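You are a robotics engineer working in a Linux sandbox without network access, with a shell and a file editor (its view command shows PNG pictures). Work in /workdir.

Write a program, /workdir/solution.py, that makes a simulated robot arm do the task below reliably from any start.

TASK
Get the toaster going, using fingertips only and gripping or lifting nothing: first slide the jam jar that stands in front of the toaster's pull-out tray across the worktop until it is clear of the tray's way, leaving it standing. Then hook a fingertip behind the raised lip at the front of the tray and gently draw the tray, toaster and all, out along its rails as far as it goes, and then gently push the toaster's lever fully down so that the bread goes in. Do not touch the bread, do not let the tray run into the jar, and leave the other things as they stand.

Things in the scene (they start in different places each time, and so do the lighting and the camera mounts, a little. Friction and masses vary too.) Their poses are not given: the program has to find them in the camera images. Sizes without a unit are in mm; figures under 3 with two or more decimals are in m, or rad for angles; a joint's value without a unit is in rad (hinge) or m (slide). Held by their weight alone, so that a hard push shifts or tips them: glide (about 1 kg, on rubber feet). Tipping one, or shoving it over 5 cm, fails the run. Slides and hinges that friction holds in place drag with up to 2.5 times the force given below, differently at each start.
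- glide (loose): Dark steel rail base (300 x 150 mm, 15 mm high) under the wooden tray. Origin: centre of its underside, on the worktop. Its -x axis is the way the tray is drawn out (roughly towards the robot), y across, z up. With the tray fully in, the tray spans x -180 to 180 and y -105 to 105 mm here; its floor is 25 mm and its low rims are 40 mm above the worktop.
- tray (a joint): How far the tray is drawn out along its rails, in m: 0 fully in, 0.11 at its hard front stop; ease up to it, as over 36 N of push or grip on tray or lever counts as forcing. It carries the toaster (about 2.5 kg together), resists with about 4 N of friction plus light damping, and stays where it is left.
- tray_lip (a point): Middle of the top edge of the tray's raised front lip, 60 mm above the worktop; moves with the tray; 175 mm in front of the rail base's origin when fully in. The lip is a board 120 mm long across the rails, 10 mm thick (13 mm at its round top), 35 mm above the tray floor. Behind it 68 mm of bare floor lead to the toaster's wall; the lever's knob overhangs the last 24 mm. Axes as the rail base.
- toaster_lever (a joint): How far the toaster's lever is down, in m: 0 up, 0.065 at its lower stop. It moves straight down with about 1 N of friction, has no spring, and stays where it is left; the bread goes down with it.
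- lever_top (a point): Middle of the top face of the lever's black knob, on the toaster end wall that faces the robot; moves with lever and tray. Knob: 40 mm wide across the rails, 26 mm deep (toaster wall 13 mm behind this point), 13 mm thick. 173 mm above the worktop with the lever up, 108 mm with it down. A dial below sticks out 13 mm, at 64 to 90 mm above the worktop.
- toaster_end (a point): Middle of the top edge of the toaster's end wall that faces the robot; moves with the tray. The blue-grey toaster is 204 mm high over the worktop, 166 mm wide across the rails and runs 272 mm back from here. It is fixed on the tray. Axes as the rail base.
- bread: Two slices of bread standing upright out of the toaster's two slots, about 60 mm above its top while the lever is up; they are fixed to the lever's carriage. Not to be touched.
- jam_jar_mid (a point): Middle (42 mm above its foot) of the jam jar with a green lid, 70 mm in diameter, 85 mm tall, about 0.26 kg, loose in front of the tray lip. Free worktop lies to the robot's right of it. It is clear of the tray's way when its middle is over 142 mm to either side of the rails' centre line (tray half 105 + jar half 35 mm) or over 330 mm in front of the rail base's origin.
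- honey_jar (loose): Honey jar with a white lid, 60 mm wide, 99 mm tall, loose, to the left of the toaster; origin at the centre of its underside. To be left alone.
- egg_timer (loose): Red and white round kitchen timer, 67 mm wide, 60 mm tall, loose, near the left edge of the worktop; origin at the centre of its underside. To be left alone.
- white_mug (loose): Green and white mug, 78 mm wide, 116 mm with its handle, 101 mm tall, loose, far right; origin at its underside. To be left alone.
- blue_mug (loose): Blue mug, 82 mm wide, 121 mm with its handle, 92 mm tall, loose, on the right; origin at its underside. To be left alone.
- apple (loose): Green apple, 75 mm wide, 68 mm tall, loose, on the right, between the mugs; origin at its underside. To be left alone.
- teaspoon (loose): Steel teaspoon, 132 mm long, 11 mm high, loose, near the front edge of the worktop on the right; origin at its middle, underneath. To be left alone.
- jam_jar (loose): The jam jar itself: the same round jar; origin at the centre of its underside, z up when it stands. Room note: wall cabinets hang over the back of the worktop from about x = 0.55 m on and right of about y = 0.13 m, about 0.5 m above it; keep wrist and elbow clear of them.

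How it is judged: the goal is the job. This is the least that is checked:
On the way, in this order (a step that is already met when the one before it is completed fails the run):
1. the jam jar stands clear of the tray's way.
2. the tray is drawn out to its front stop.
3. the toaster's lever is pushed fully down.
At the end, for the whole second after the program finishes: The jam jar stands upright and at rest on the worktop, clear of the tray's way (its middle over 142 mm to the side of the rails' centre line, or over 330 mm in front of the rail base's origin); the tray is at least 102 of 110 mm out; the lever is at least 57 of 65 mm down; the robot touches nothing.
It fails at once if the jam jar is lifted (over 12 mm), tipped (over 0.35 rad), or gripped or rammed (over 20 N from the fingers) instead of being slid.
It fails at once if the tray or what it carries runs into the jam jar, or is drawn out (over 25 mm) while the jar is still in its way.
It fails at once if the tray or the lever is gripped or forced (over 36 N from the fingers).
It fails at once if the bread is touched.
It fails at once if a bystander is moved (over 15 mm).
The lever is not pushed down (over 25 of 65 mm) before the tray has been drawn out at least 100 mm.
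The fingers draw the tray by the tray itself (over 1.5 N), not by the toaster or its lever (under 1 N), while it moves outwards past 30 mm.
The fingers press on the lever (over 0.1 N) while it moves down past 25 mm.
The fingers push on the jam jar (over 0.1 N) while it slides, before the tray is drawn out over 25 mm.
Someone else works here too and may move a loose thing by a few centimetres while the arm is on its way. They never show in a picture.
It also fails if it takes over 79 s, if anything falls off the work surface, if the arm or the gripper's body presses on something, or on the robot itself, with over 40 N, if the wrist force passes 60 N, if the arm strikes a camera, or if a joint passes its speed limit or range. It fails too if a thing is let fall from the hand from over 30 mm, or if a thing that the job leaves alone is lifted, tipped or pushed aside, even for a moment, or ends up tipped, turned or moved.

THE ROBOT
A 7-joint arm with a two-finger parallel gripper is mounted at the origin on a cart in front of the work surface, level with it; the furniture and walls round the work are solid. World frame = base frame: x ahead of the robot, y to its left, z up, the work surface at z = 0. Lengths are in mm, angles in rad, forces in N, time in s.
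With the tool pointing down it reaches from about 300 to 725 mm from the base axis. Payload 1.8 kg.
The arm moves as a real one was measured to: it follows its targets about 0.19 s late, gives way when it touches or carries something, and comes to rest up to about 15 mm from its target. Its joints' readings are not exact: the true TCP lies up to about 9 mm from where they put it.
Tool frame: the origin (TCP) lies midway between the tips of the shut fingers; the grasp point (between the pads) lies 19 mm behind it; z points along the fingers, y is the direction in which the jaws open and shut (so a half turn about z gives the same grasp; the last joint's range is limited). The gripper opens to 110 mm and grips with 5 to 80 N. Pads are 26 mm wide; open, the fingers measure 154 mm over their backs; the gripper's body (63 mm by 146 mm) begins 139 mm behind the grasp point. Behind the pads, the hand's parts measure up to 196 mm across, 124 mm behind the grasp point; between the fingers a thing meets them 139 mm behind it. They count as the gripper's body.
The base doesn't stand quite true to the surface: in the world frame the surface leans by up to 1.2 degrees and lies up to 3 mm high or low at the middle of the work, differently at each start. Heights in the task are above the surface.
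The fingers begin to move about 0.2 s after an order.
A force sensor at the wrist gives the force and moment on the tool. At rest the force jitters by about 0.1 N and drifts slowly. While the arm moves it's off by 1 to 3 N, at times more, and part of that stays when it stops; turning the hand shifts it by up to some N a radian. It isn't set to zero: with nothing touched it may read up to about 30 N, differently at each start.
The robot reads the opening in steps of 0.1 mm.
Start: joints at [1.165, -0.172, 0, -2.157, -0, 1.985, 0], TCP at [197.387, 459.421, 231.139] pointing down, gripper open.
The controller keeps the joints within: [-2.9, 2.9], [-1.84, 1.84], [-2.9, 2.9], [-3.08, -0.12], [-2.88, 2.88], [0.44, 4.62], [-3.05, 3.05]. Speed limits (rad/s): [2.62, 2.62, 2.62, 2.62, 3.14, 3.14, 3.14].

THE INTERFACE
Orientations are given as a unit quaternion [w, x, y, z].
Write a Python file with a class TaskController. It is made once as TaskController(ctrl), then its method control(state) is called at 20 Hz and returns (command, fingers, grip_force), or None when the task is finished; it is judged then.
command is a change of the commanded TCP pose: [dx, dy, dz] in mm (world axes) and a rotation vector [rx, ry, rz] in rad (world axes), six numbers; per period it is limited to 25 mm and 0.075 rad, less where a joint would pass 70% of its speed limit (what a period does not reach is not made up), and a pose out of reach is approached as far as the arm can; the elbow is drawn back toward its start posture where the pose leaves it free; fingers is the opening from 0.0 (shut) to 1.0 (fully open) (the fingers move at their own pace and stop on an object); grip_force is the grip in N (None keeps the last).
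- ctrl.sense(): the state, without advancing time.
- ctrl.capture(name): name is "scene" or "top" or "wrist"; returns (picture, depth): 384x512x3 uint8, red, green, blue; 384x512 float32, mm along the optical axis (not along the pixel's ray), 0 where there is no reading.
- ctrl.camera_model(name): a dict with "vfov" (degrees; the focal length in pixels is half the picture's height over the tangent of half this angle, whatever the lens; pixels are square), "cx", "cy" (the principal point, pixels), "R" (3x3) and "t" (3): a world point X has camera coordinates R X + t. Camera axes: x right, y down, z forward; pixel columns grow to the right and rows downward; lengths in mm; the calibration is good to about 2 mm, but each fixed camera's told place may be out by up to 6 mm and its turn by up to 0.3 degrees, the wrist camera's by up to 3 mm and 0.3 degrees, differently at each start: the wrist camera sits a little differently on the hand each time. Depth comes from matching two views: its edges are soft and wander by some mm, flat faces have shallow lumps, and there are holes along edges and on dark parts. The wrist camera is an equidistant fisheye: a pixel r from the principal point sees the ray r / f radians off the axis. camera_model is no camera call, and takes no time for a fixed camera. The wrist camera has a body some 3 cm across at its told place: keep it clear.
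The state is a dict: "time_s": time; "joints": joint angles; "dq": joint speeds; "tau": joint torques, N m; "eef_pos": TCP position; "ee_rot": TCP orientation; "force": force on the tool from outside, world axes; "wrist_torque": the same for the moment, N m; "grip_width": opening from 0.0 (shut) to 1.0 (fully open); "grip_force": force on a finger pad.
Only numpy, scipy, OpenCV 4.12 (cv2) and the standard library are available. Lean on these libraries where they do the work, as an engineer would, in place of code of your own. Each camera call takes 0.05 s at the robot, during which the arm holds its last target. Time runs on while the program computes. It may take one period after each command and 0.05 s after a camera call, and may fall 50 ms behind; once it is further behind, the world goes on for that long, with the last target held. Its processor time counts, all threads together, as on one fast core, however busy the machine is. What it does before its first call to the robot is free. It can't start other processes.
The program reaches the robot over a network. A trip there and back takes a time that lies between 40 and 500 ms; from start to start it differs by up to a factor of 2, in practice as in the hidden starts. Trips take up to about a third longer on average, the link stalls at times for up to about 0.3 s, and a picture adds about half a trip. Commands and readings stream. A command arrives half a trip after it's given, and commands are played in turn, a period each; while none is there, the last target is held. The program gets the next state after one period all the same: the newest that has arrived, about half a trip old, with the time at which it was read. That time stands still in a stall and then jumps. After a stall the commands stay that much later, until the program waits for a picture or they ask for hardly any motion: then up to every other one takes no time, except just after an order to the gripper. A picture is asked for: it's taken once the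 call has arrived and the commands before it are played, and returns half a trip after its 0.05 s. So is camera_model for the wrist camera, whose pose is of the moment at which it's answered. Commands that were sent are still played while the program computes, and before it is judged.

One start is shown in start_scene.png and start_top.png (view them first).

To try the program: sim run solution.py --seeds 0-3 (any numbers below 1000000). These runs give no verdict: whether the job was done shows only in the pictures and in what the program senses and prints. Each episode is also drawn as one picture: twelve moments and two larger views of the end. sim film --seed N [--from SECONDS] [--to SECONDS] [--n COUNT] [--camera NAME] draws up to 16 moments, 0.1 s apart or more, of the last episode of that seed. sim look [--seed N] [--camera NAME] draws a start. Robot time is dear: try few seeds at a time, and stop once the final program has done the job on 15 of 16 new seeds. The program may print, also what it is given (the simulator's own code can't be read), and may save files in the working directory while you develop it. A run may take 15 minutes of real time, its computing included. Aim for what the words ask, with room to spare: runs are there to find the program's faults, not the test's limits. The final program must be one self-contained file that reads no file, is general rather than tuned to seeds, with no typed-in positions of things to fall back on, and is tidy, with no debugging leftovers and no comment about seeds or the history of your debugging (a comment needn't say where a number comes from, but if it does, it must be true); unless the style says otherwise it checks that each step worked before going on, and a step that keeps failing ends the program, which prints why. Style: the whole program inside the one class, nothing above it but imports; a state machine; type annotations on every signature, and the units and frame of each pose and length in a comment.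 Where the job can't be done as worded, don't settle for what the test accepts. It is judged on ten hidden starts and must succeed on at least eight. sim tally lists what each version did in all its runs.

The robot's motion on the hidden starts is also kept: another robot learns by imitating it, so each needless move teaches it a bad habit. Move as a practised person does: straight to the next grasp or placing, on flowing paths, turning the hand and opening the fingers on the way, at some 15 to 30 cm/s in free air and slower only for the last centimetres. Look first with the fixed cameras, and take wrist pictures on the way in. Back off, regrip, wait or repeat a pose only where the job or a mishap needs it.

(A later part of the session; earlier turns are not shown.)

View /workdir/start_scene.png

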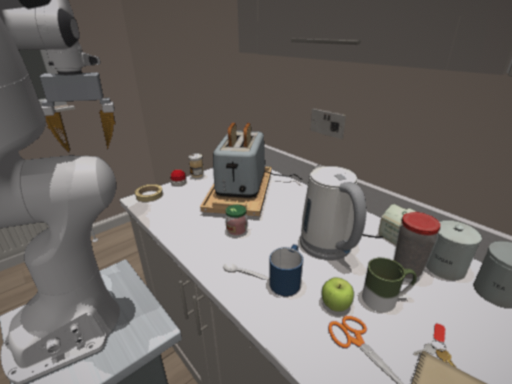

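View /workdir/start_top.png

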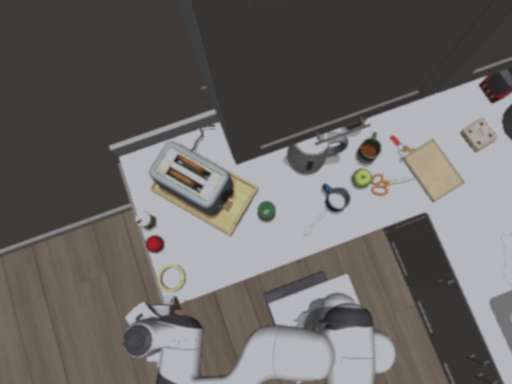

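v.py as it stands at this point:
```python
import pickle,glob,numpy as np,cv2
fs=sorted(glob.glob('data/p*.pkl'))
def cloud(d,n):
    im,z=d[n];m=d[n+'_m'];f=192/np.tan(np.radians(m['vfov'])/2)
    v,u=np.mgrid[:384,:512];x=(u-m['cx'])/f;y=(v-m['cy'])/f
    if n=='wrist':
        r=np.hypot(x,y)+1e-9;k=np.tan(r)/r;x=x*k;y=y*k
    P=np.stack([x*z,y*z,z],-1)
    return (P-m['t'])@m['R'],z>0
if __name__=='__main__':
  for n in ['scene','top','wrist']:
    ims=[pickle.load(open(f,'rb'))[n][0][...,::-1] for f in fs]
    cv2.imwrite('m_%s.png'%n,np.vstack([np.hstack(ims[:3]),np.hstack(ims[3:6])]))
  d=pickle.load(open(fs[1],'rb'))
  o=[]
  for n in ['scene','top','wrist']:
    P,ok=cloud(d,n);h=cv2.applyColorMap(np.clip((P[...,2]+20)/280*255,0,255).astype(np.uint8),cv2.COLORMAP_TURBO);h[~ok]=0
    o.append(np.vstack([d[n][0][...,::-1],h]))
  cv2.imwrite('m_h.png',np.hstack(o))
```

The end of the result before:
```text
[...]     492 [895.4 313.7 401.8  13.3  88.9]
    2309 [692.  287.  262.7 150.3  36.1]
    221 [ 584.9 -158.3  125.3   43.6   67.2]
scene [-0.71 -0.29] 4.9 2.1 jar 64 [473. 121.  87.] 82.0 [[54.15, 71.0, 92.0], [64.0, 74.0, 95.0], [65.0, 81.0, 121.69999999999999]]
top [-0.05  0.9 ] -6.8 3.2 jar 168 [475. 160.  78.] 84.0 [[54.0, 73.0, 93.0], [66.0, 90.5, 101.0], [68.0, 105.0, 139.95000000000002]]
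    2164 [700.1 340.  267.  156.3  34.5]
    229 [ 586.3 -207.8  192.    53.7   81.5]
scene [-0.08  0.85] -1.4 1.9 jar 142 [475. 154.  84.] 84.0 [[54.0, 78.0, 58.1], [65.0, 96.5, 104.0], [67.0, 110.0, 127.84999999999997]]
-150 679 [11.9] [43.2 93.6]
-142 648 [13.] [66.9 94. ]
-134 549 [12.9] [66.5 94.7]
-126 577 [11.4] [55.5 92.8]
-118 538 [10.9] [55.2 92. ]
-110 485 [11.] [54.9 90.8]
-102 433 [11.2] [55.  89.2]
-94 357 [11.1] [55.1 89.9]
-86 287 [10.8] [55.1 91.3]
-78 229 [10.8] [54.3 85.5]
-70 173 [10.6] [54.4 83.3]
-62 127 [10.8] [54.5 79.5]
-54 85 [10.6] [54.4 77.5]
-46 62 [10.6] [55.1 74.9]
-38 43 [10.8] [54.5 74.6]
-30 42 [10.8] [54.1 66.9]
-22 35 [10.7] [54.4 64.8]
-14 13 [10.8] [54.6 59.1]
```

```bash
cd /workdir; cat > probe2.py <<'E'
import numpy as np, pickle, cv2
from scipy import ndimage as ndi
from scipy.spatial.transform import Rotation as Rot, Slerp
def cloud(pic,m):
    im,z=pic;f=192/np.tan(np.radians(m['vfov'])/2)
    v,u=np.mgrid[:384,:512];x=(u-m['cx'])/f;y=(v-m['cy'])/f
    return (np.stack([x*z,y*z,z],-1)-m['t'])@m['R'],z>0
class TaskController:
    def __init__(s, ctrl):
        s.c=ctrl;s.g=None;s.log=[];s.pics=[]
    def control(s, st):
        s.st=st
        if s.g is None:s.g=s.run()
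        r=next(s.g,None)
        if r is None: pickle.dump(dict(log=s.log,pics=s.pics,top=s.top,top_m=s.tm),open('/workdir/data/h%d.pkl'%int(abs(s.log[0][0]['force'][0])*1000),'wb'))
        else: s.log.append((st,s.p.copy(),s.R.as_quat()))
        return r
    def snap(s,tag):
        a=s.c.sense();pic=s.c.capture('wrist');b=s.c.sense();m=s.c.camera_model('wrist') if tag.startswith('s') else None;c=s.c.sense()
        s.pics.append(dict(tag=tag,a=a,b=b,c=c,wrist=pic,wrist_m=m))
    def move(s,p,R,T,snaps=()):
        p0=s.p.copy();sl=Slerp([0,1],Rot.concatenate([s.R,R]));n=int(T*20)
        for i in range(1,n+1):
            u=i/n;u=u*u*(3-2*u);q=p0+(p-p0)*u;Q=sl(u)
            cmd=np.r_[q-s.p,(Q*s.R.inv()).as_rotvec()];s.p=q;s.R=Q
            yield cmd,0.0,10
            if i in snaps:s.snap('m')
    def wait(s,T):
        for i in range(int(T*20)): yield np.zeros(6),0.0,10
    def run(s):
        s.p=s.st['eef_pos'].copy();s.R=Rot.from_quat(s.st['ee_rot'],scalar_first=True)
        s.top=s.c.capture('top');s.tm=s.c.camera_model('top');P,ok=cloud(s.top,s.tm);h=P[...,2]
        hsv=cv2.cvtColor(s.top[0],cv2.COLOR_RGB2HSV)
        reg=ok&(P[...,0]>280)&(P[...,0]<870)&(abs(P[...,1]-100)<450)
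        jar=np.median(P[reg&(hsv[...,0]>50)&(hsv[...,0]<90)&(hsv[...,1]>70)&(h>50)&(h<110)],0)
        m=reg&(h>180)&(h<280);L,k=ndi.label(ndi.binary_closing(m,iterations=2));i=np.argmax(np.bincount(L.ravel())[1:])+1
        c,wh,a=cv2.minAreaRect(P[(L==i)&m&(h<220)][:,:2].astype('f4'));yaw=np.radians(a if wh[0]>wh[1] else a-90)
        Z=Rot.from_euler('z',yaw);o=np.r_[c,0]-Z.apply([34,0,0]);print(o,yaw,jar)
        W=lambda *x:o+Z.apply(x);j=Z.inv().apply(jar-o);print(j)
        ori=lambda roll,tilt:Z*Rot.from_euler('x',-roll,degrees=True)*Rot.from_euler('y',-tilt,degrees=True)*Rot.from_euler('x',np.pi)
        yield from s.move(W(j[0],j[1]+120,140),ori(25,0),2.2,(30,44))
        yield from s.wait(.7);s.snap('s1')
        yield from s.move(W(j[0]-5,j[1]+75,50),ori(25,0),1,(20,))
        yield from s.wait(.7);s.snap('s2')
        yield from s.move(W(j[0],j[1]+100,130),ori(15,5),.8)
        yield from s.move(W(-170,0,125),ori(0,15),1.2,(12,24))
        yield from s.wait(.7);s.snap('s3')
        yield from s.move(W(-185,0,210),ori(0,12),.8)
        yield from s.move(W(-135,0,215),ori(0,12),.8,(16,))
        yield from s.wait(.7);s.snap('s4')
E
sim run probe2.py --seeds 1-2; ls data pics
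```

```text
seed 1: ran (12.88 s)
  peaks (forces smoothed over 0.04 s; joint_speed as a share of its limit): {'wrist_N': 1.6, 'joint_speed': 0.25}
  printed:
    [637.53740094 256.0389032    0.        ] 0.75924931702326 [481.34706319  69.57692121  80.84810776]
    [-241.6492889   -27.73289579   80.84810776]
seed 2: ran (12.82 s)
  peaks (forces smoothed over 0.04 s; joint_speed as a share of its limit): {'wrist_N': 1.47, 'joint_speed': 0.23}
  printed:
    [653.92130694 271.17117265   0.        ] 0.5946244829223851 [469.09980529 111.27846169  84.18952942]
    [-242.67007359  -28.91196765   84.18952942]
seed 1 drawn, picture: /workdir/pics/film_8_1.png
seed 2 drawn, picture: /workdir/pics/film_8_2.png
2 run
data:
h1695.pkl
h430.pkl
p0_5259.pkl
p1_5767.pkl
p2_430.pkl
p3_1695.pkl
p4_13044.pkl
p5_2604.pkl

pics:
film_8_1.png
film_8_2.png
```

```bash
cd /workdir; cat > v4.py <<'E'
from v import *
from scipy.spatial.transform import Rotation as Rot
np.set_printoptions(suppress=True,precision=2,linewidth=200)
d=pickle.load(open('data/h1695.pkl','rb'))
ims=[]
for p in d['pics']:
    print(p['tag'],p['a']['time_s'],p['b']['time_s'],p['c']['time_s'],p['a']['eef_pos'],p['b']['eef_pos'])
    if p['wrist_m']:
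        P,ok=cloud(p,'wrist');h=cv2.applyColorMap(np.clip((P[...,2]+20)/240*255,0,255).astype(np.uint8),cv2.COLORMAP_TURBO);h[~ok]=0
        ims.append(np.vstack([p['wrist'][0][...,::-1],h]))
        st=p['c'];R=Rot.from_quat(st['ee_rot'],scalar_first=True).as_matrix();m=p['wrist_m'];print(R.T@(-m['R'].T@m['t']-st['eef_pos']))
cv2.imwrite('z.png',np.hstack(ims))
for st,p,q in d['log'][::2]:
    print('%.3f'%st['time_s'],p,st['eef_pos']-p,np.degrees((Rot.from_quat(st['ee_rot'],scalar_first=True)*Rot.from_quat(q).inv()).as_rotvec()),st['force']-d['log'][0][0]['force'],round(st['grip_width'],2))
E
python3 v4.py
```

View /workdir/z.png

View /workdir/pics/film_8_1.png

```text
m 1.6 1.7833 1.7833 [318.6 283.4 177. ] [340.42 248.76 166.45]
m 2.4833 2.6417 2.6417 [390.28 167.24 144.97] [395.49 157.35 142.67]
s1 3.3333 3.4833 3.55 [398.18 155.42 143.33] [398.61 155.08 143.47]
[  72.93   -2.13 -221.47]
m 4.5417 4.7083 4.7083 [419.82 125.94  71.62] [422.71 119.65  56.25]
s2 5.4 5.5583 5.6167 [422.83 117.44  49.86] [422.94 117.39  49.91]
[  72.93   -2.12 -221.47]
m 7.0083 7.175 7.175 [430.81 138.04 130.35] [445.55 136.07 130.96]
m 7.7583 7.9167 7.9167 [492.78 133.6  128.91] [505.45 132.2  127.6 ]
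s3 8.625 8.7833 8.8583 [510.54 137.21 125.26] [510.77 136.96 125.57]
[  72.93   -2.14 -221.46]
m 10.4667 10.625 10.625 [529.96 154.77 215.32] [538.49 161.1  215.24]
s4 11.325 11.4833 11.5583 [543.58 161.09 213.83] [543.56 160.97 213.83]
[  72.94   -2.15 -221.47]
0.000 [198.16 459.38 231.82] [-0.31  0.46  0.14] [0.02 0.03 0.03] [0. 0. 0.] 1.0
0.200 [200.53 455.81 230.74] [-2.67  4.03  1.22] [0.19 0.27 0.3 ] [-0.07 -0.07 -0.12] 1.0
0.308 [205.05 448.99 228.67] [-7.19 10.86  3.3 ] [0.52 0.74 0.82] [-0.    0.17 -0.09] 1.0
0.408 [211.49 439.26 225.72] [-13.32  20.45   6.26] [0.99 1.4  1.51] [-0.23  0.13  0.09] 0.97
0.508 [219.63 426.97 221.99] [-20.08  31.91   9.74] [1.56 2.26 2.26] [-0.41  0.84  0.69] 0.68
0.608 [229.25 412.47 217.59] [-25.66  42.68  12.2 ] [1.94 3.1  3.05] [-0.29  0.98 -0.  ] 0.31
0.708 [240.1  396.08 212.62] [-29.6   50.98  13.3 ] [2.02 3.83 3.74] [-0.3   0.79 -0.66] 0.05
0.792 [251.98 378.15 207.19] [-34.24  58.99  14.86] [2.11 4.58 4.38] [-0.27  0.87  0.1 ] 0.01
0.900 [264.65 359.03 201.39] [-36.32  61.84  15.59] [1.9  5.08 4.63] [-0.21  0.76  0.15] 0.0
1.008 [277.88 339.05 195.33] [-37.55  63.44  16.65] [1.8  5.39 4.75] [-0.63  0.03  0.6 ] 0.0
1.108 [291.46 318.56 189.11] [-38.91  65.81  17.89] [1.88 5.62 4.9 ] [-0.95  0.71 -0.04] 0.0
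1.208 [305.14 297.9  182.85] [-39.7   67.1   18.65] [1.96 5.76 4.97] [-0.24  0.49 -0.45] 0.0
1.308 [318.72 277.41 176.63] [-39.87  67.28  18.89] [2.   5.82 4.96] [-0.75  0.65  1.34] 0.0
1.408 [331.95 257.44 170.58] [-39.45  66.33  18.65] [1.99 5.81 4.87] [0.07 0.48 0.16] 0.0
1.467 [344.62 238.31 164.78] [-44.11  73.13  20.73] [2.35 6.3  5.37] [-0.12  0.89 -0.27] 0.0
1.600 [356.5  220.39 159.34] [-37.9   63.01  17.66] [1.94 5.67 4.6 ] [-1.17  1.21 -0.39] 0.0
1.883 [367.35 204.   154.37] [-19.19  30.61   7.27] [0.6  3.78 2.24] [-0.29 -0.6   0.51] 0.0
1.975 [376.97 189.49 149.97] [-25.61  38.64   9.44] [1.03 4.42 2.83] [-1.15  0.71  0.62] 0.0
2.067 [385.11 177.2  146.24] [-27.84  43.6   11.72] [1.21 4.36 3.1 ] [-1.69  1.23  0.77] 0.0
2.175 [391.55 167.48 143.29] [-24.41  39.72  11.48] [1.02 3.8  2.77] [-0.26  1.63  0.54] 0.0
2.275 [396.07 160.66 141.22] [-19.82  31.76   9.79] [0.76 3.31 2.22] [-0.13  0.43  0.96] 0.0
2.383 [398.44 157.08 140.14] [-13.95  20.75   7.28] [0.39 2.69 1.47] [-0.57  0.24  0.59] 0.0
2.483 [398.74 156.62 140.  ] [-8.46 10.62  4.97] [0.04 2.06 0.76] [-0.58  0.15  0.02] 0.0
2.742 [398.74 156.62 140.  ] [-2.12 -1.42  2.15] [-0.27  1.33 -0.15] [-1.12 -0.09  0.46] 0.0
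2.825 [398.74 156.62 140.  ] [-1.88 -1.63  2.16] [-0.27  1.28 -0.2 ] [-1.02  0.4   0.59] 0.0
2.942 [398.74 156.62 140.  ] [-1.83 -1.06  2.4 ] [-0.29  1.19 -0.15] [-1.56  0.43  0.6 ] 0.0
3.025 [398.74 156.62 140.  ] [-1.69 -0.77  2.64] [-0.33  1.12 -0.11] [-1.15  0.23  0.69] 0.0
3.125 [398.74 156.62 140.  ] [-1.36 -0.74  2.93] [-0.38  1.02 -0.08] [-1.32  0.46  0.75] 0.0
3.233 [398.74 156.62 140.  ] [-0.93 -0.93  3.19] [-0.43  0.93 -0.08] [-0.98  0.52  0.42] 0.0
3.333 [398.94 156.36 139.35] [-0.76 -0.93  3.98] [-0.47  0.85 -0.09] [-1.26  0.44  0.44] 0.0
3.642 [400.4  154.43 134.53] [-1.54  0.41  9.02] [-0.58  0.67 -0.1 ] [-0.89  0.62  0.42] 0.0
3.733 [403.02 150.98 125.94] [-4.09  3.78 17.6 ] [-0.59  0.66 -0.1 ] [-1.2   0.57  0.5 ] 0.0
3.850 [406.45 146.45 114.64] [-7.12  8.33 27.75] [-0.45  0.61 -0.1 ] [-1.14  0.93  0.82] 0.0
3.933 [410.37 141.28 101.73] [-10.36  13.04  37.5 ] [-0.21  0.63 -0.1 ] [-1.84  0.87  0.81] 0.0
4.042 [414.46 135.88  88.27] [-11.89  15.58  43.3 ] [-0.04  0.57  0.  ] [-1.39  1.13  1.3 ] 0.0
4.150 [418.39 130.7   75.36] [-12.07  15.72  44.79] [-0.03  0.46  0.05] [-1.    0.29  1.33] 0.0
4.250 [421.82 126.17  64.06] [-12.14  14.67  43.49] [-0.11  0.44  0.03] [-1.22 -0.27  0.39] 0.0
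4.350 [424.43 122.73  55.47] [-11.27  12.82  39.39] [-0.22  0.42  0.03] [-1.02  0.33  1.  ] 0.0
4.442 [425.89 120.8   50.65] [-9.38 10.07 32.72] [-0.3   0.39  0.03] [-1.18  0.07  0.92] 0.0
4.542 [426.09 120.54  50.  ] [-6.27  5.4  21.62] [-0.4   0.43 -0.01] [-0.76  0.28  0.66] 0.0
4.792 [426.09 120.54  50.  ] [-3.56 -2.52  1.84] [-0.59  0.89 -0.19] [-1.1   0.12  0.25] 0.0
4.908 [426.09 120.54  50.  ] [-3.91 -3.04 -0.23] [-0.64  0.99 -0.21] [-1.28  0.42  0.4 ] 0.0
5.000 [426.09 120.54  50.  ] [-3.75 -2.82 -0.19] [-0.61  0.96 -0.19] [-1.15  0.12  0.89] 0.0
5.100 [426.09 120.54  50.  ] [-3.69 -2.67 -0.2 ] [-0.59  0.95 -0.18] [-1.11  0.57  0.47] 0.0
5.200 [426.09 120.54  50.  ] [-3.57 -2.72 -0.19] [-0.56  0.94 -0.2 ] [-1.09  0.46  0.78] 0.0
5.300 [426.09 120.54  50.  ] [-3.41 -2.92 -0.17] [-0.54  0.93 -0.24] [-1.06  0.27  0.79] 0.0
5.400 [425.94 120.78  50.9 ] [-3.11 -3.34 -1.03] [-0.65  0.88 -0.28] [-1.15  0.24  0.83] 0.0
5.717 [424.84 122.53  57.38] [-1.83 -5.13 -7.43] [-1.52  0.57 -0.41] [-1.2   0.44  0.79] 0.0
5.817 [422.94 125.54  68.55] [  0.11  -8.07 -18.59] [-2.97  0.08 -0.63] [-1.3   0.36  0.63] 0.0
5.917 [420.57 129.31  82.54] [  3.16 -11.19 -32.22] [-4.65 -0.61 -0.92] [-1.48  0.35  0.01] 0.0
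6.008 [418.03 133.34  97.46] [  5.75 -13.24 -44.93] [-6.07 -1.12 -1.37] [-1.58  0.13 -0.5 ] 0.0
6.108 [415.66 137.11 111.45] [  8.1  -12.05 -51.95] [-6.59 -1.22 -1.57] [-1.69  1.17 -0.71] 0.0
6.217 [413.76 140.12 122.62] [ 12.63  -8.7  -49.32] [-5.91 -1.35 -1.51] [-1.16  1.18  0.77] 0.0
6.308 [412.66 141.87 129.1 ] [ 17.11  -6.31 -41.07] [-4.8  -1.6  -1.37] [-0.54  0.18  0.12] 0.0
6.408 [413.02 142.1  129.97] [ 17.84  -4.39 -25.86] [-3.27 -1.47 -1.17] [-0.49  0.32  1.21] 0.0
6.508 [416.88 141.98 129.79] [ 13.25  -2.59 -11.6 ] [-2.57 -1.43 -0.99] [-0.65 -0.55  1.02] 0.0
6.608 [423.91 141.76 129.44] [ 5.19 -0.79 -1.33] [-2.87 -1.66 -0.87] [-1.19 -0.14  1.03] 0.0
6.717 [433.42 141.48 128.97] [-5.32  0.93  3.37] [-3.84 -1.95 -0.81] [-1.64 -0.23  1.04] 0.0
6.808 [444.69 141.13 128.42] [-17.42   0.75   3.62] [-5.36 -1.86 -0.92] [-1.59  0.59 -0.47] 0.0
6.917 [457.03 140.76 127.81] [-29.82  -1.43   2.91] [-6.64 -1.43 -1.05] [-2.1   0.6  -0.17] 0.0
7.008 [469.71 140.37 127.19] [-38.9   -2.33   3.16] [-7.36 -1.37 -1.09] [-2.06 -0.01 -0.03] 0.0
7.275 [482.04 139.99 126.58] [-26.59  -7.43   4.35] [-4.6  -0.86 -0.98] [ 0.14 -1.89 -0.02] 0.0
7.375 [493.32 139.65 126.03] [-32.44  -8.59   3.87] [-5.98 -0.93 -1.15] [-1.49 -0.49  0.11] 0.0
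7.458 [502.82 139.36 125.56] [-37.79  -5.69   3.65] [-6.38 -0.9  -1.11] [-1.49  0.12  0.48] 0.0
7.567 [509.86 139.15 125.21] [-36.33  -3.15   3.86] [-5.41 -0.66 -0.93] [-1.9  -0.13 -0.14] 0.0
7.675 [513.71 139.03 125.03] [-29.3   -3.88   4.1 ] [-3.96 -0.34 -0.82] [-0.8  -1.18 -0.09] 0.0
7.758 [514.23 139.01 125.  ] [-21.45  -5.42   3.91] [-2.69 -0.08 -0.75] [-0.64 -1.66  0.68] 0.0
8.017 [514.23 139.01 125.  ] [-4.91 -5.97  1.26] [-0.75  0.27 -0.48] [-0.63 -0.07  0.13] 0.0
8.117 [514.23 139.01 125.  ] [-3.51 -5.51  0.05] [-0.72  0.37 -0.44] [-0.87 -0.44 -0.06] 0.0
8.225 [514.23 139.01 125.  ] [-3.27 -5.12 -0.48] [-0.66  0.42 -0.42] [-1.04 -0.63 -0.09] 0.0
8.325 [514.23 139.01 125.  ] [-3.47 -4.01 -0.39] [-0.58  0.43 -0.37] [-1.04 -0.45 -0.14] 0.0
8.425 [514.23 139.01 125.  ] [-3.69 -2.72 -0.2 ] [-0.52  0.42 -0.31] [-1.08 -0.58 -0.31] 0.0
8.525 [514.23 139.01 125.  ] [-3.77 -1.96  0.03] [-0.49  0.4  -0.29] [-1.07 -0.36 -0.38] 0.0
8.625 [514.11 138.9  125.95] [-3.57 -1.69 -0.69] [-0.45  0.35 -0.29] [-0.81 -0.6  -0.23] 0.0
8.958 [513.22 138.06 132.84] [-2.29 -1.38 -7.14] [-0.29  0.1  -0.31] [-1.21 -0.41 -0.33] 0.0
9.067 [511.7  136.62 144.71] [ -0.73  -0.01 -18.99] [-0.01 -0.21 -0.31] [-1.26 -0.37 -0.37] 0.0
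9.158 [509.8  134.81 159.57] [  1.93   1.8  -33.09] [ 0.32 -0.69 -0.31] [-1.32 -0.63 -0.45] 0.0
9.267 [507.77 132.89 175.43] [  6.86   4.18 -45.43] [ 0.71 -1.35 -0.28] [-0.92 -0.25 -1.25] 0.0
9.358 [505.87 131.08 190.29] [  9.62   6.87 -54.05] [ 1.12 -1.48 -0.1 ] [-1.01 -0.84 -1.34] 0.0
9.467 [504.35 129.64 202.16] [ 10.8    8.35 -53.34] [ 1.3  -1.28  0.31] [-0.9  -0.   -1.35] 0.0
9.550 [503.47 128.81 209.05] [ 10.98   8.52 -47.15] [ 1.33 -1.11  0.47] [-0.31  0.12 -0.42] 0.0
9.658 [503.75 129.08 210.06] [  9.46   7.08 -29.56] [ 1.2  -0.84  0.56] [-0.74 -0.89 -0.02] 0.0
9.767 [506.69 131.87 210.46] [  5.23   3.12 -13.57] [ 1.11 -0.77  0.59] [-0.75 -0.51  1.19] 0.0
9.850 [511.76 136.67 211.16] [-0.42 -2.32 -5.6 ] [ 1.1  -0.84  0.57] [-0.98 -0.65  1.09] 0.0
9.967 [518.1  142.69 212.03] [-6.73 -8.33 -1.58] [ 1.11 -0.99  0.54] [-1.3  -0.88  0.03] 0.0
10.067 [524.86 149.11 212.97] [-13.15 -13.36  -1.92] [ 1.04 -1.05  0.56] [-0.86 -0.77 -0.46] 0.0
10.167 [531.2  155.13 213.84] [-17.85 -16.12  -2.05] [ 0.93 -1.13  0.61] [-1.35 -0.7   0.18] 0.0
10.267 [536.27 159.93 214.54] [-18.68 -16.1   -1.4 ] [ 0.78 -1.28  0.66] [-0.81 -0.99  0.14] 0.0
10.358 [539.21 162.72 214.94] [-16.18 -13.82  -0.54] [ 0.61 -1.4   0.7 ] [-0.71 -0.59  0.05] 0.0
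10.467 [539.61 163.11 215.  ] [-9.65 -8.34  0.32] [ 0.38 -1.47  0.75] [-0.69 -0.41 -0.13] 0.0
10.725 [539.61 163.11 215.  ] [ 1.96 -0.43 -0.53] [-0.05 -1.38  0.8 ] [-0.64 -0.3  -0.44] 0.0
10.825 [539.61 163.11 215.  ] [ 3.36 -0.48 -1.24] [-0.13 -1.3   0.77] [-0.86 -0.1  -0.26] 0.0
10.925 [539.61 163.11 215.  ] [ 3.77 -1.13 -1.47] [-0.17 -1.26  0.71] [-0.64 -0.5  -0.23] 0.0
11.025 [539.61 163.11 215.  ] [ 3.87 -1.66 -1.36] [-0.2  -1.25  0.66] [-0.72 -0.35 -0.11] 0.0
11.125 [539.61 163.11 215.  ] [ 3.96 -1.91 -1.25] [-0.23 -1.25  0.64] [-0.66 -0.31 -0.22] 0.0
11.217 [539.61 163.11 215.  ] [ 3.97 -1.96 -1.19] [-0.25 -1.26  0.64] [-0.69 -0.27  0.02] 0.0
```

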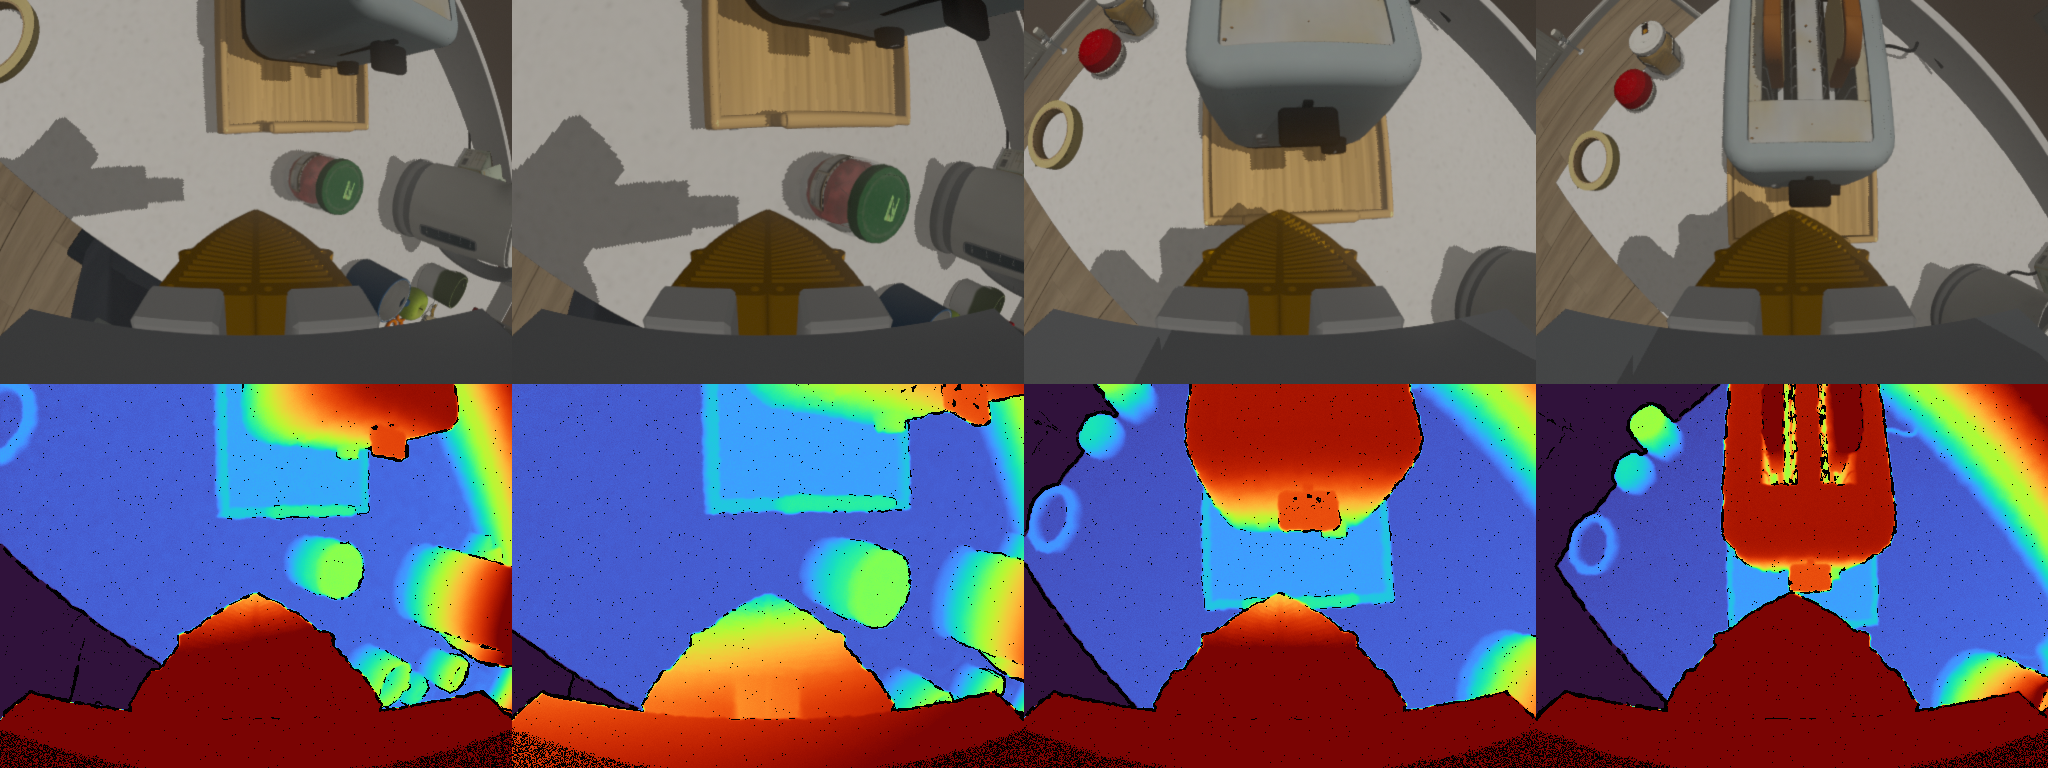

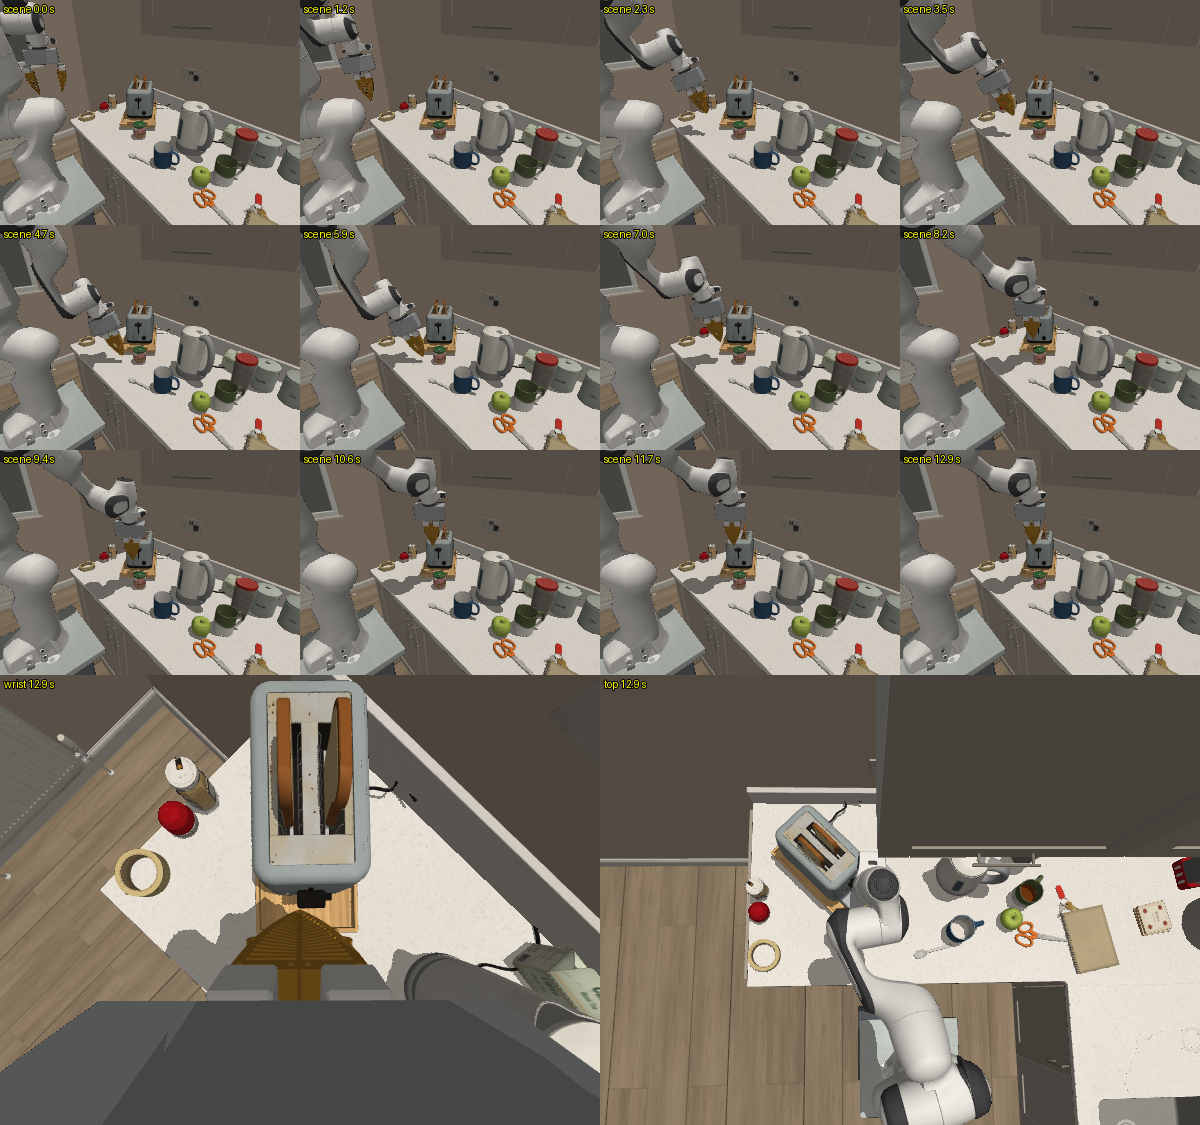

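```bash
cd /workdir; cat > v5.py <<'E'
from v import *
from scipy.spatial.transform import Rotation as Rot
np.set_printoptions(suppress=True,precision=2,linewidth=200)
d=pickle.load(open('data/h1695.pkl','rb'))
o=np.array([637.5,256,0]);Z=Rot.from_euler('z',.759).as_matrix()
def plot(a,b,col,xr,yr,s):
    im=np.full((int((yr[1]-yr[0])*s),int((xr[1]-xr[0])*s),3),255,np.uint8)
    for x in range(xr[0],xr[1],20): cv2.line(im,(int((x-xr[0])*s),0),(int((x-xr[0])*s),9999),(220,220,220));cv2.putText(im,str(x),(int((x-xr[0])*s),10),0,.3,(0,0,0))
    for y in range(yr[0],yr[1],20): cv2.line(im,(0,int((yr[1]-y)*s)),(9999,int((yr[1]-y)*s)),(220,220,220));cv2.putText(im,str(y),(0,int((yr[1]-y)*s)),0,.3,(0,0,0))
    u=((a-xr[0])*s).astype(int);v=((yr[1]-b)*s).astype(int);k=(u>=0)&(u<im.shape[1]-1)&(v>=0)&(v<im.shape[0]-1)
    for i in(0,1):
      for j in (0,1): im[v[k]+i,u[k]+j]=col[k]
    return im
if __name__=='__main__':
  A=[];B=[]
  for p in d['pics']:
    if p['wrist_m']:
        P,ok=cloud(p,'wrist');C=p['wrist'][0][ok][:,::-1];Q=(P[ok]-o)@Z
        s=(abs(Q[:,2])<15)&(abs(Q[:,0]+200)<200)&(abs(Q[:,1])<250);w=s
        for t in(5,3,2):
            M=np.c_[P[ok][:,:2]-[500,100],np.ones(len(Q))];c=np.linalg.lstsq(M[w],Q[w,2],rcond=None)[0];w=s&(abs(M@c-Q[:,2])<t)
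        print(np.degrees(c[:2]),c[2],(M@c-Q[:,2])[w].std())
        n=np.r_[-c[:2],1];n/=np.linalg.norm(n);T=Rot.align_vectors([n],[[0,0,1]])[0].as_matrix()@Z
        Q=(P[ok]-np.r_[o[:2],(o[:2]-[500,100])@c[:2]+c[2]])@T
        i=np.argsort(Q[:,2]);i=i[(Q[i,2]>8)&(Q[i,2]<230)]
        col=cv2.applyColorMap(np.clip(Q[:,2]/220*255,0,255).astype(np.uint8),cv2.COLORMAP_TURBO)[:,0]
        A.append(plot(Q[i,0],Q[i,1],col[i],(-280,-40),(-120,120),2))
        k=abs(Q[:,1]+12)<15
        B.append(plot(Q[k,0],Q[k,2],C[k],(-280,-40),(-20,280),2))
  cv2.imwrite('z.png',np.vstack([np.hstack(A),np.hstack(B)]))
  o=[]
  for f in ['h1695','h430']:
    p=pickle.load(open('data/%s.pkl'%f,'rb'))['pics'][4];P,ok=cloud(p,'wrist');st=p['c'];R=Rot.from_quat(st['ee_rot'],scalar_first=True).as_matrix();Q=(P[ok]-st['eef_pos'])@R;C=p['wrist'][0][ok][:,::-1]
    k=(abs(Q[:,1])<50)&(abs(Q[:,0])<40)
    o+=[plot(Q[k,1],-Q[k,2],C[k],(-60,60),(-20,160),4),plot(Q[k,0],-Q[k,2],C[k],(-20,40),(-20,160),4)]
  cv2.imwrite('o.png',np.hstack(o))
E
python3 v5.py
```

View /workdir/z.png

View /workdir/o.png

```text
[ 0.29 -0.37] 8.13313652713247 0.7953133175350676
[-0.08 -0.18] 5.445876140846307 0.7479876546527117
[-0.24 -0.78] 5.414611192654865 0.7446873625319156
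[-0.2  -0.99] 5.60119006925839 0.8091504662242056
```

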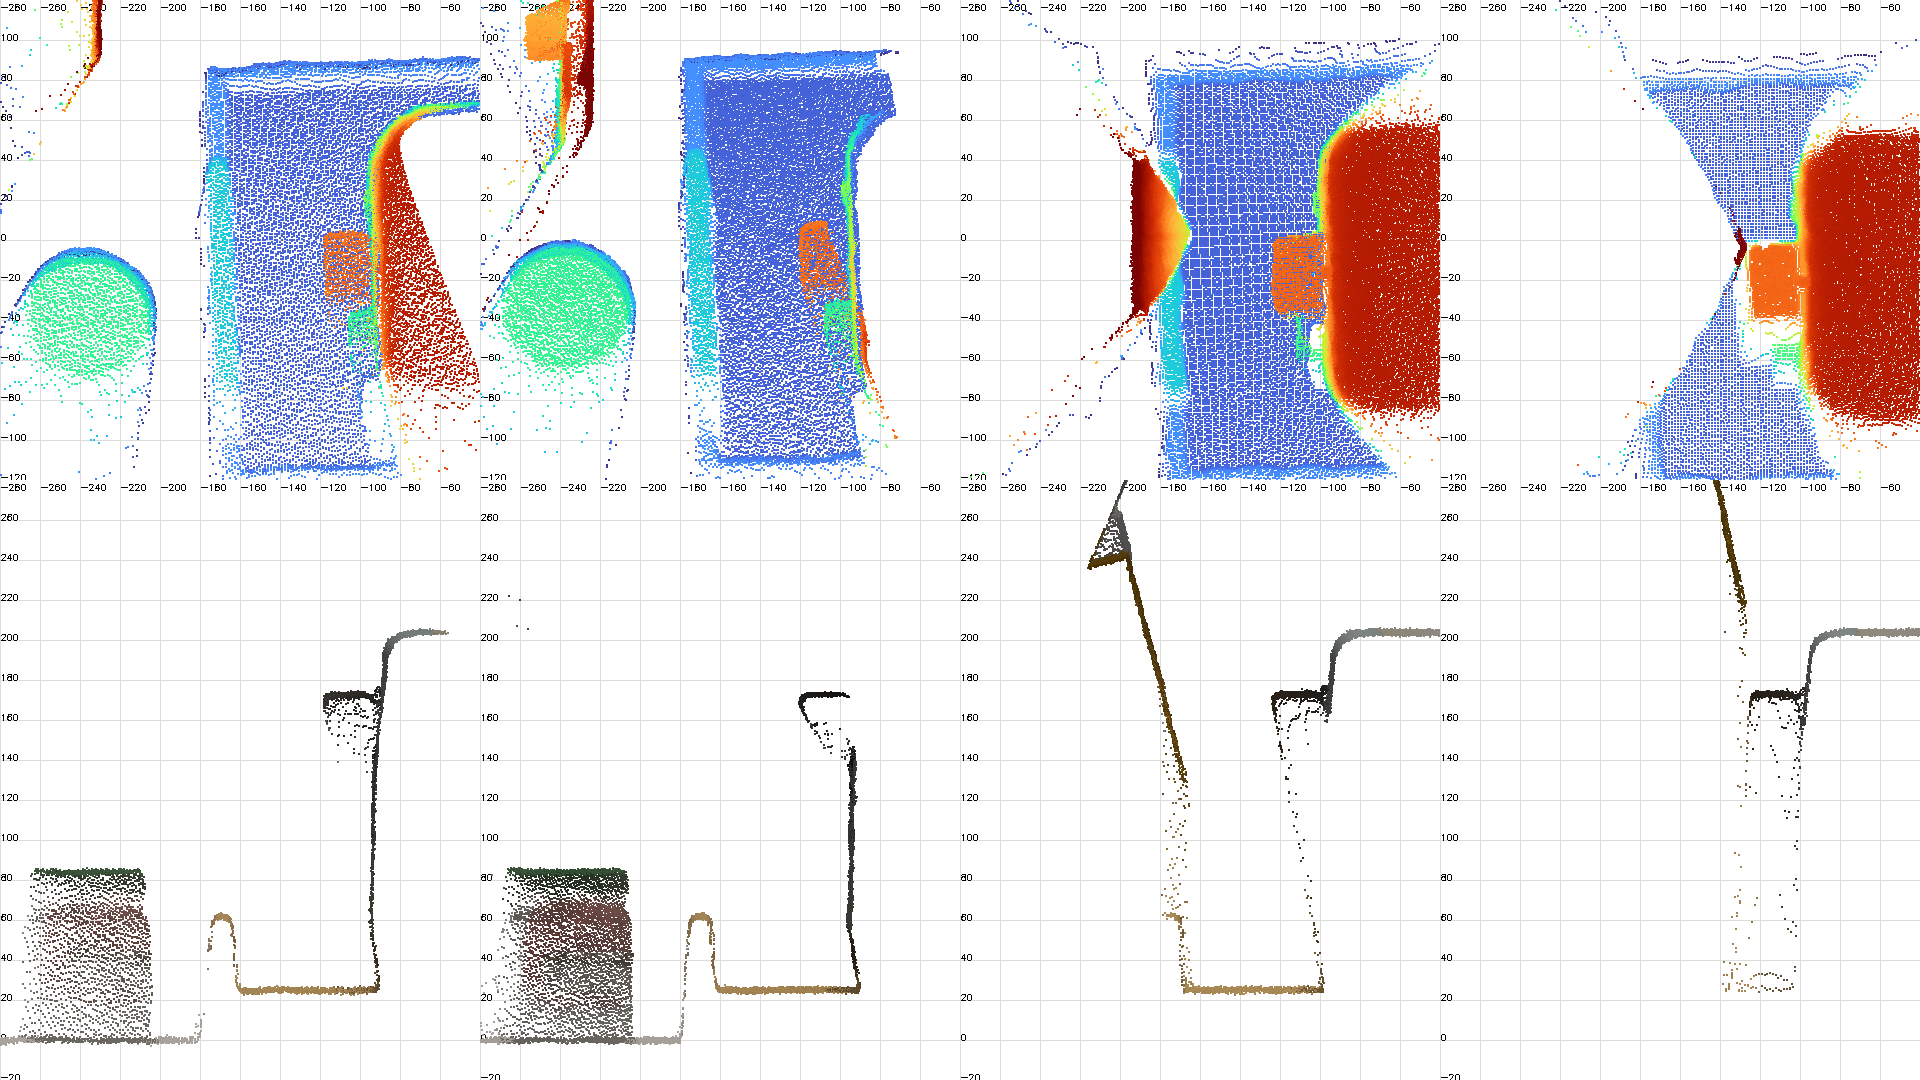

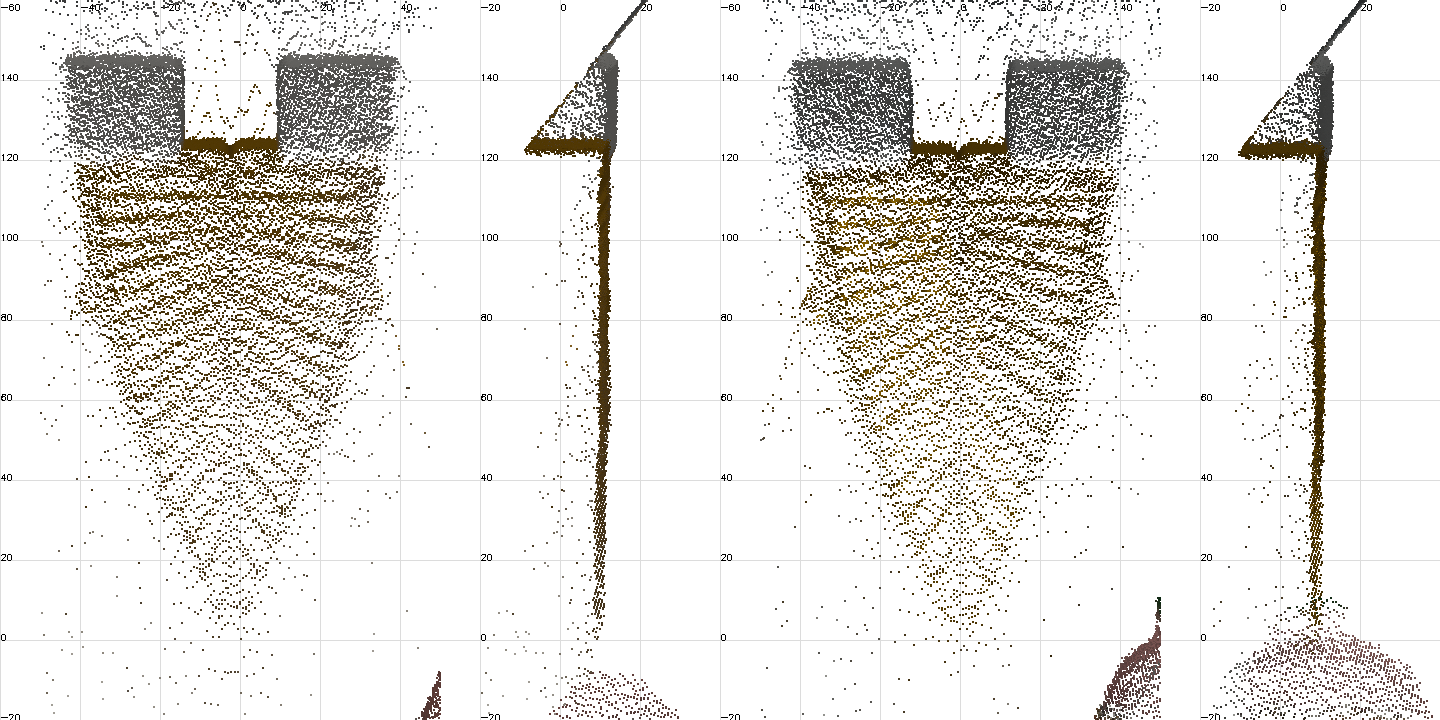

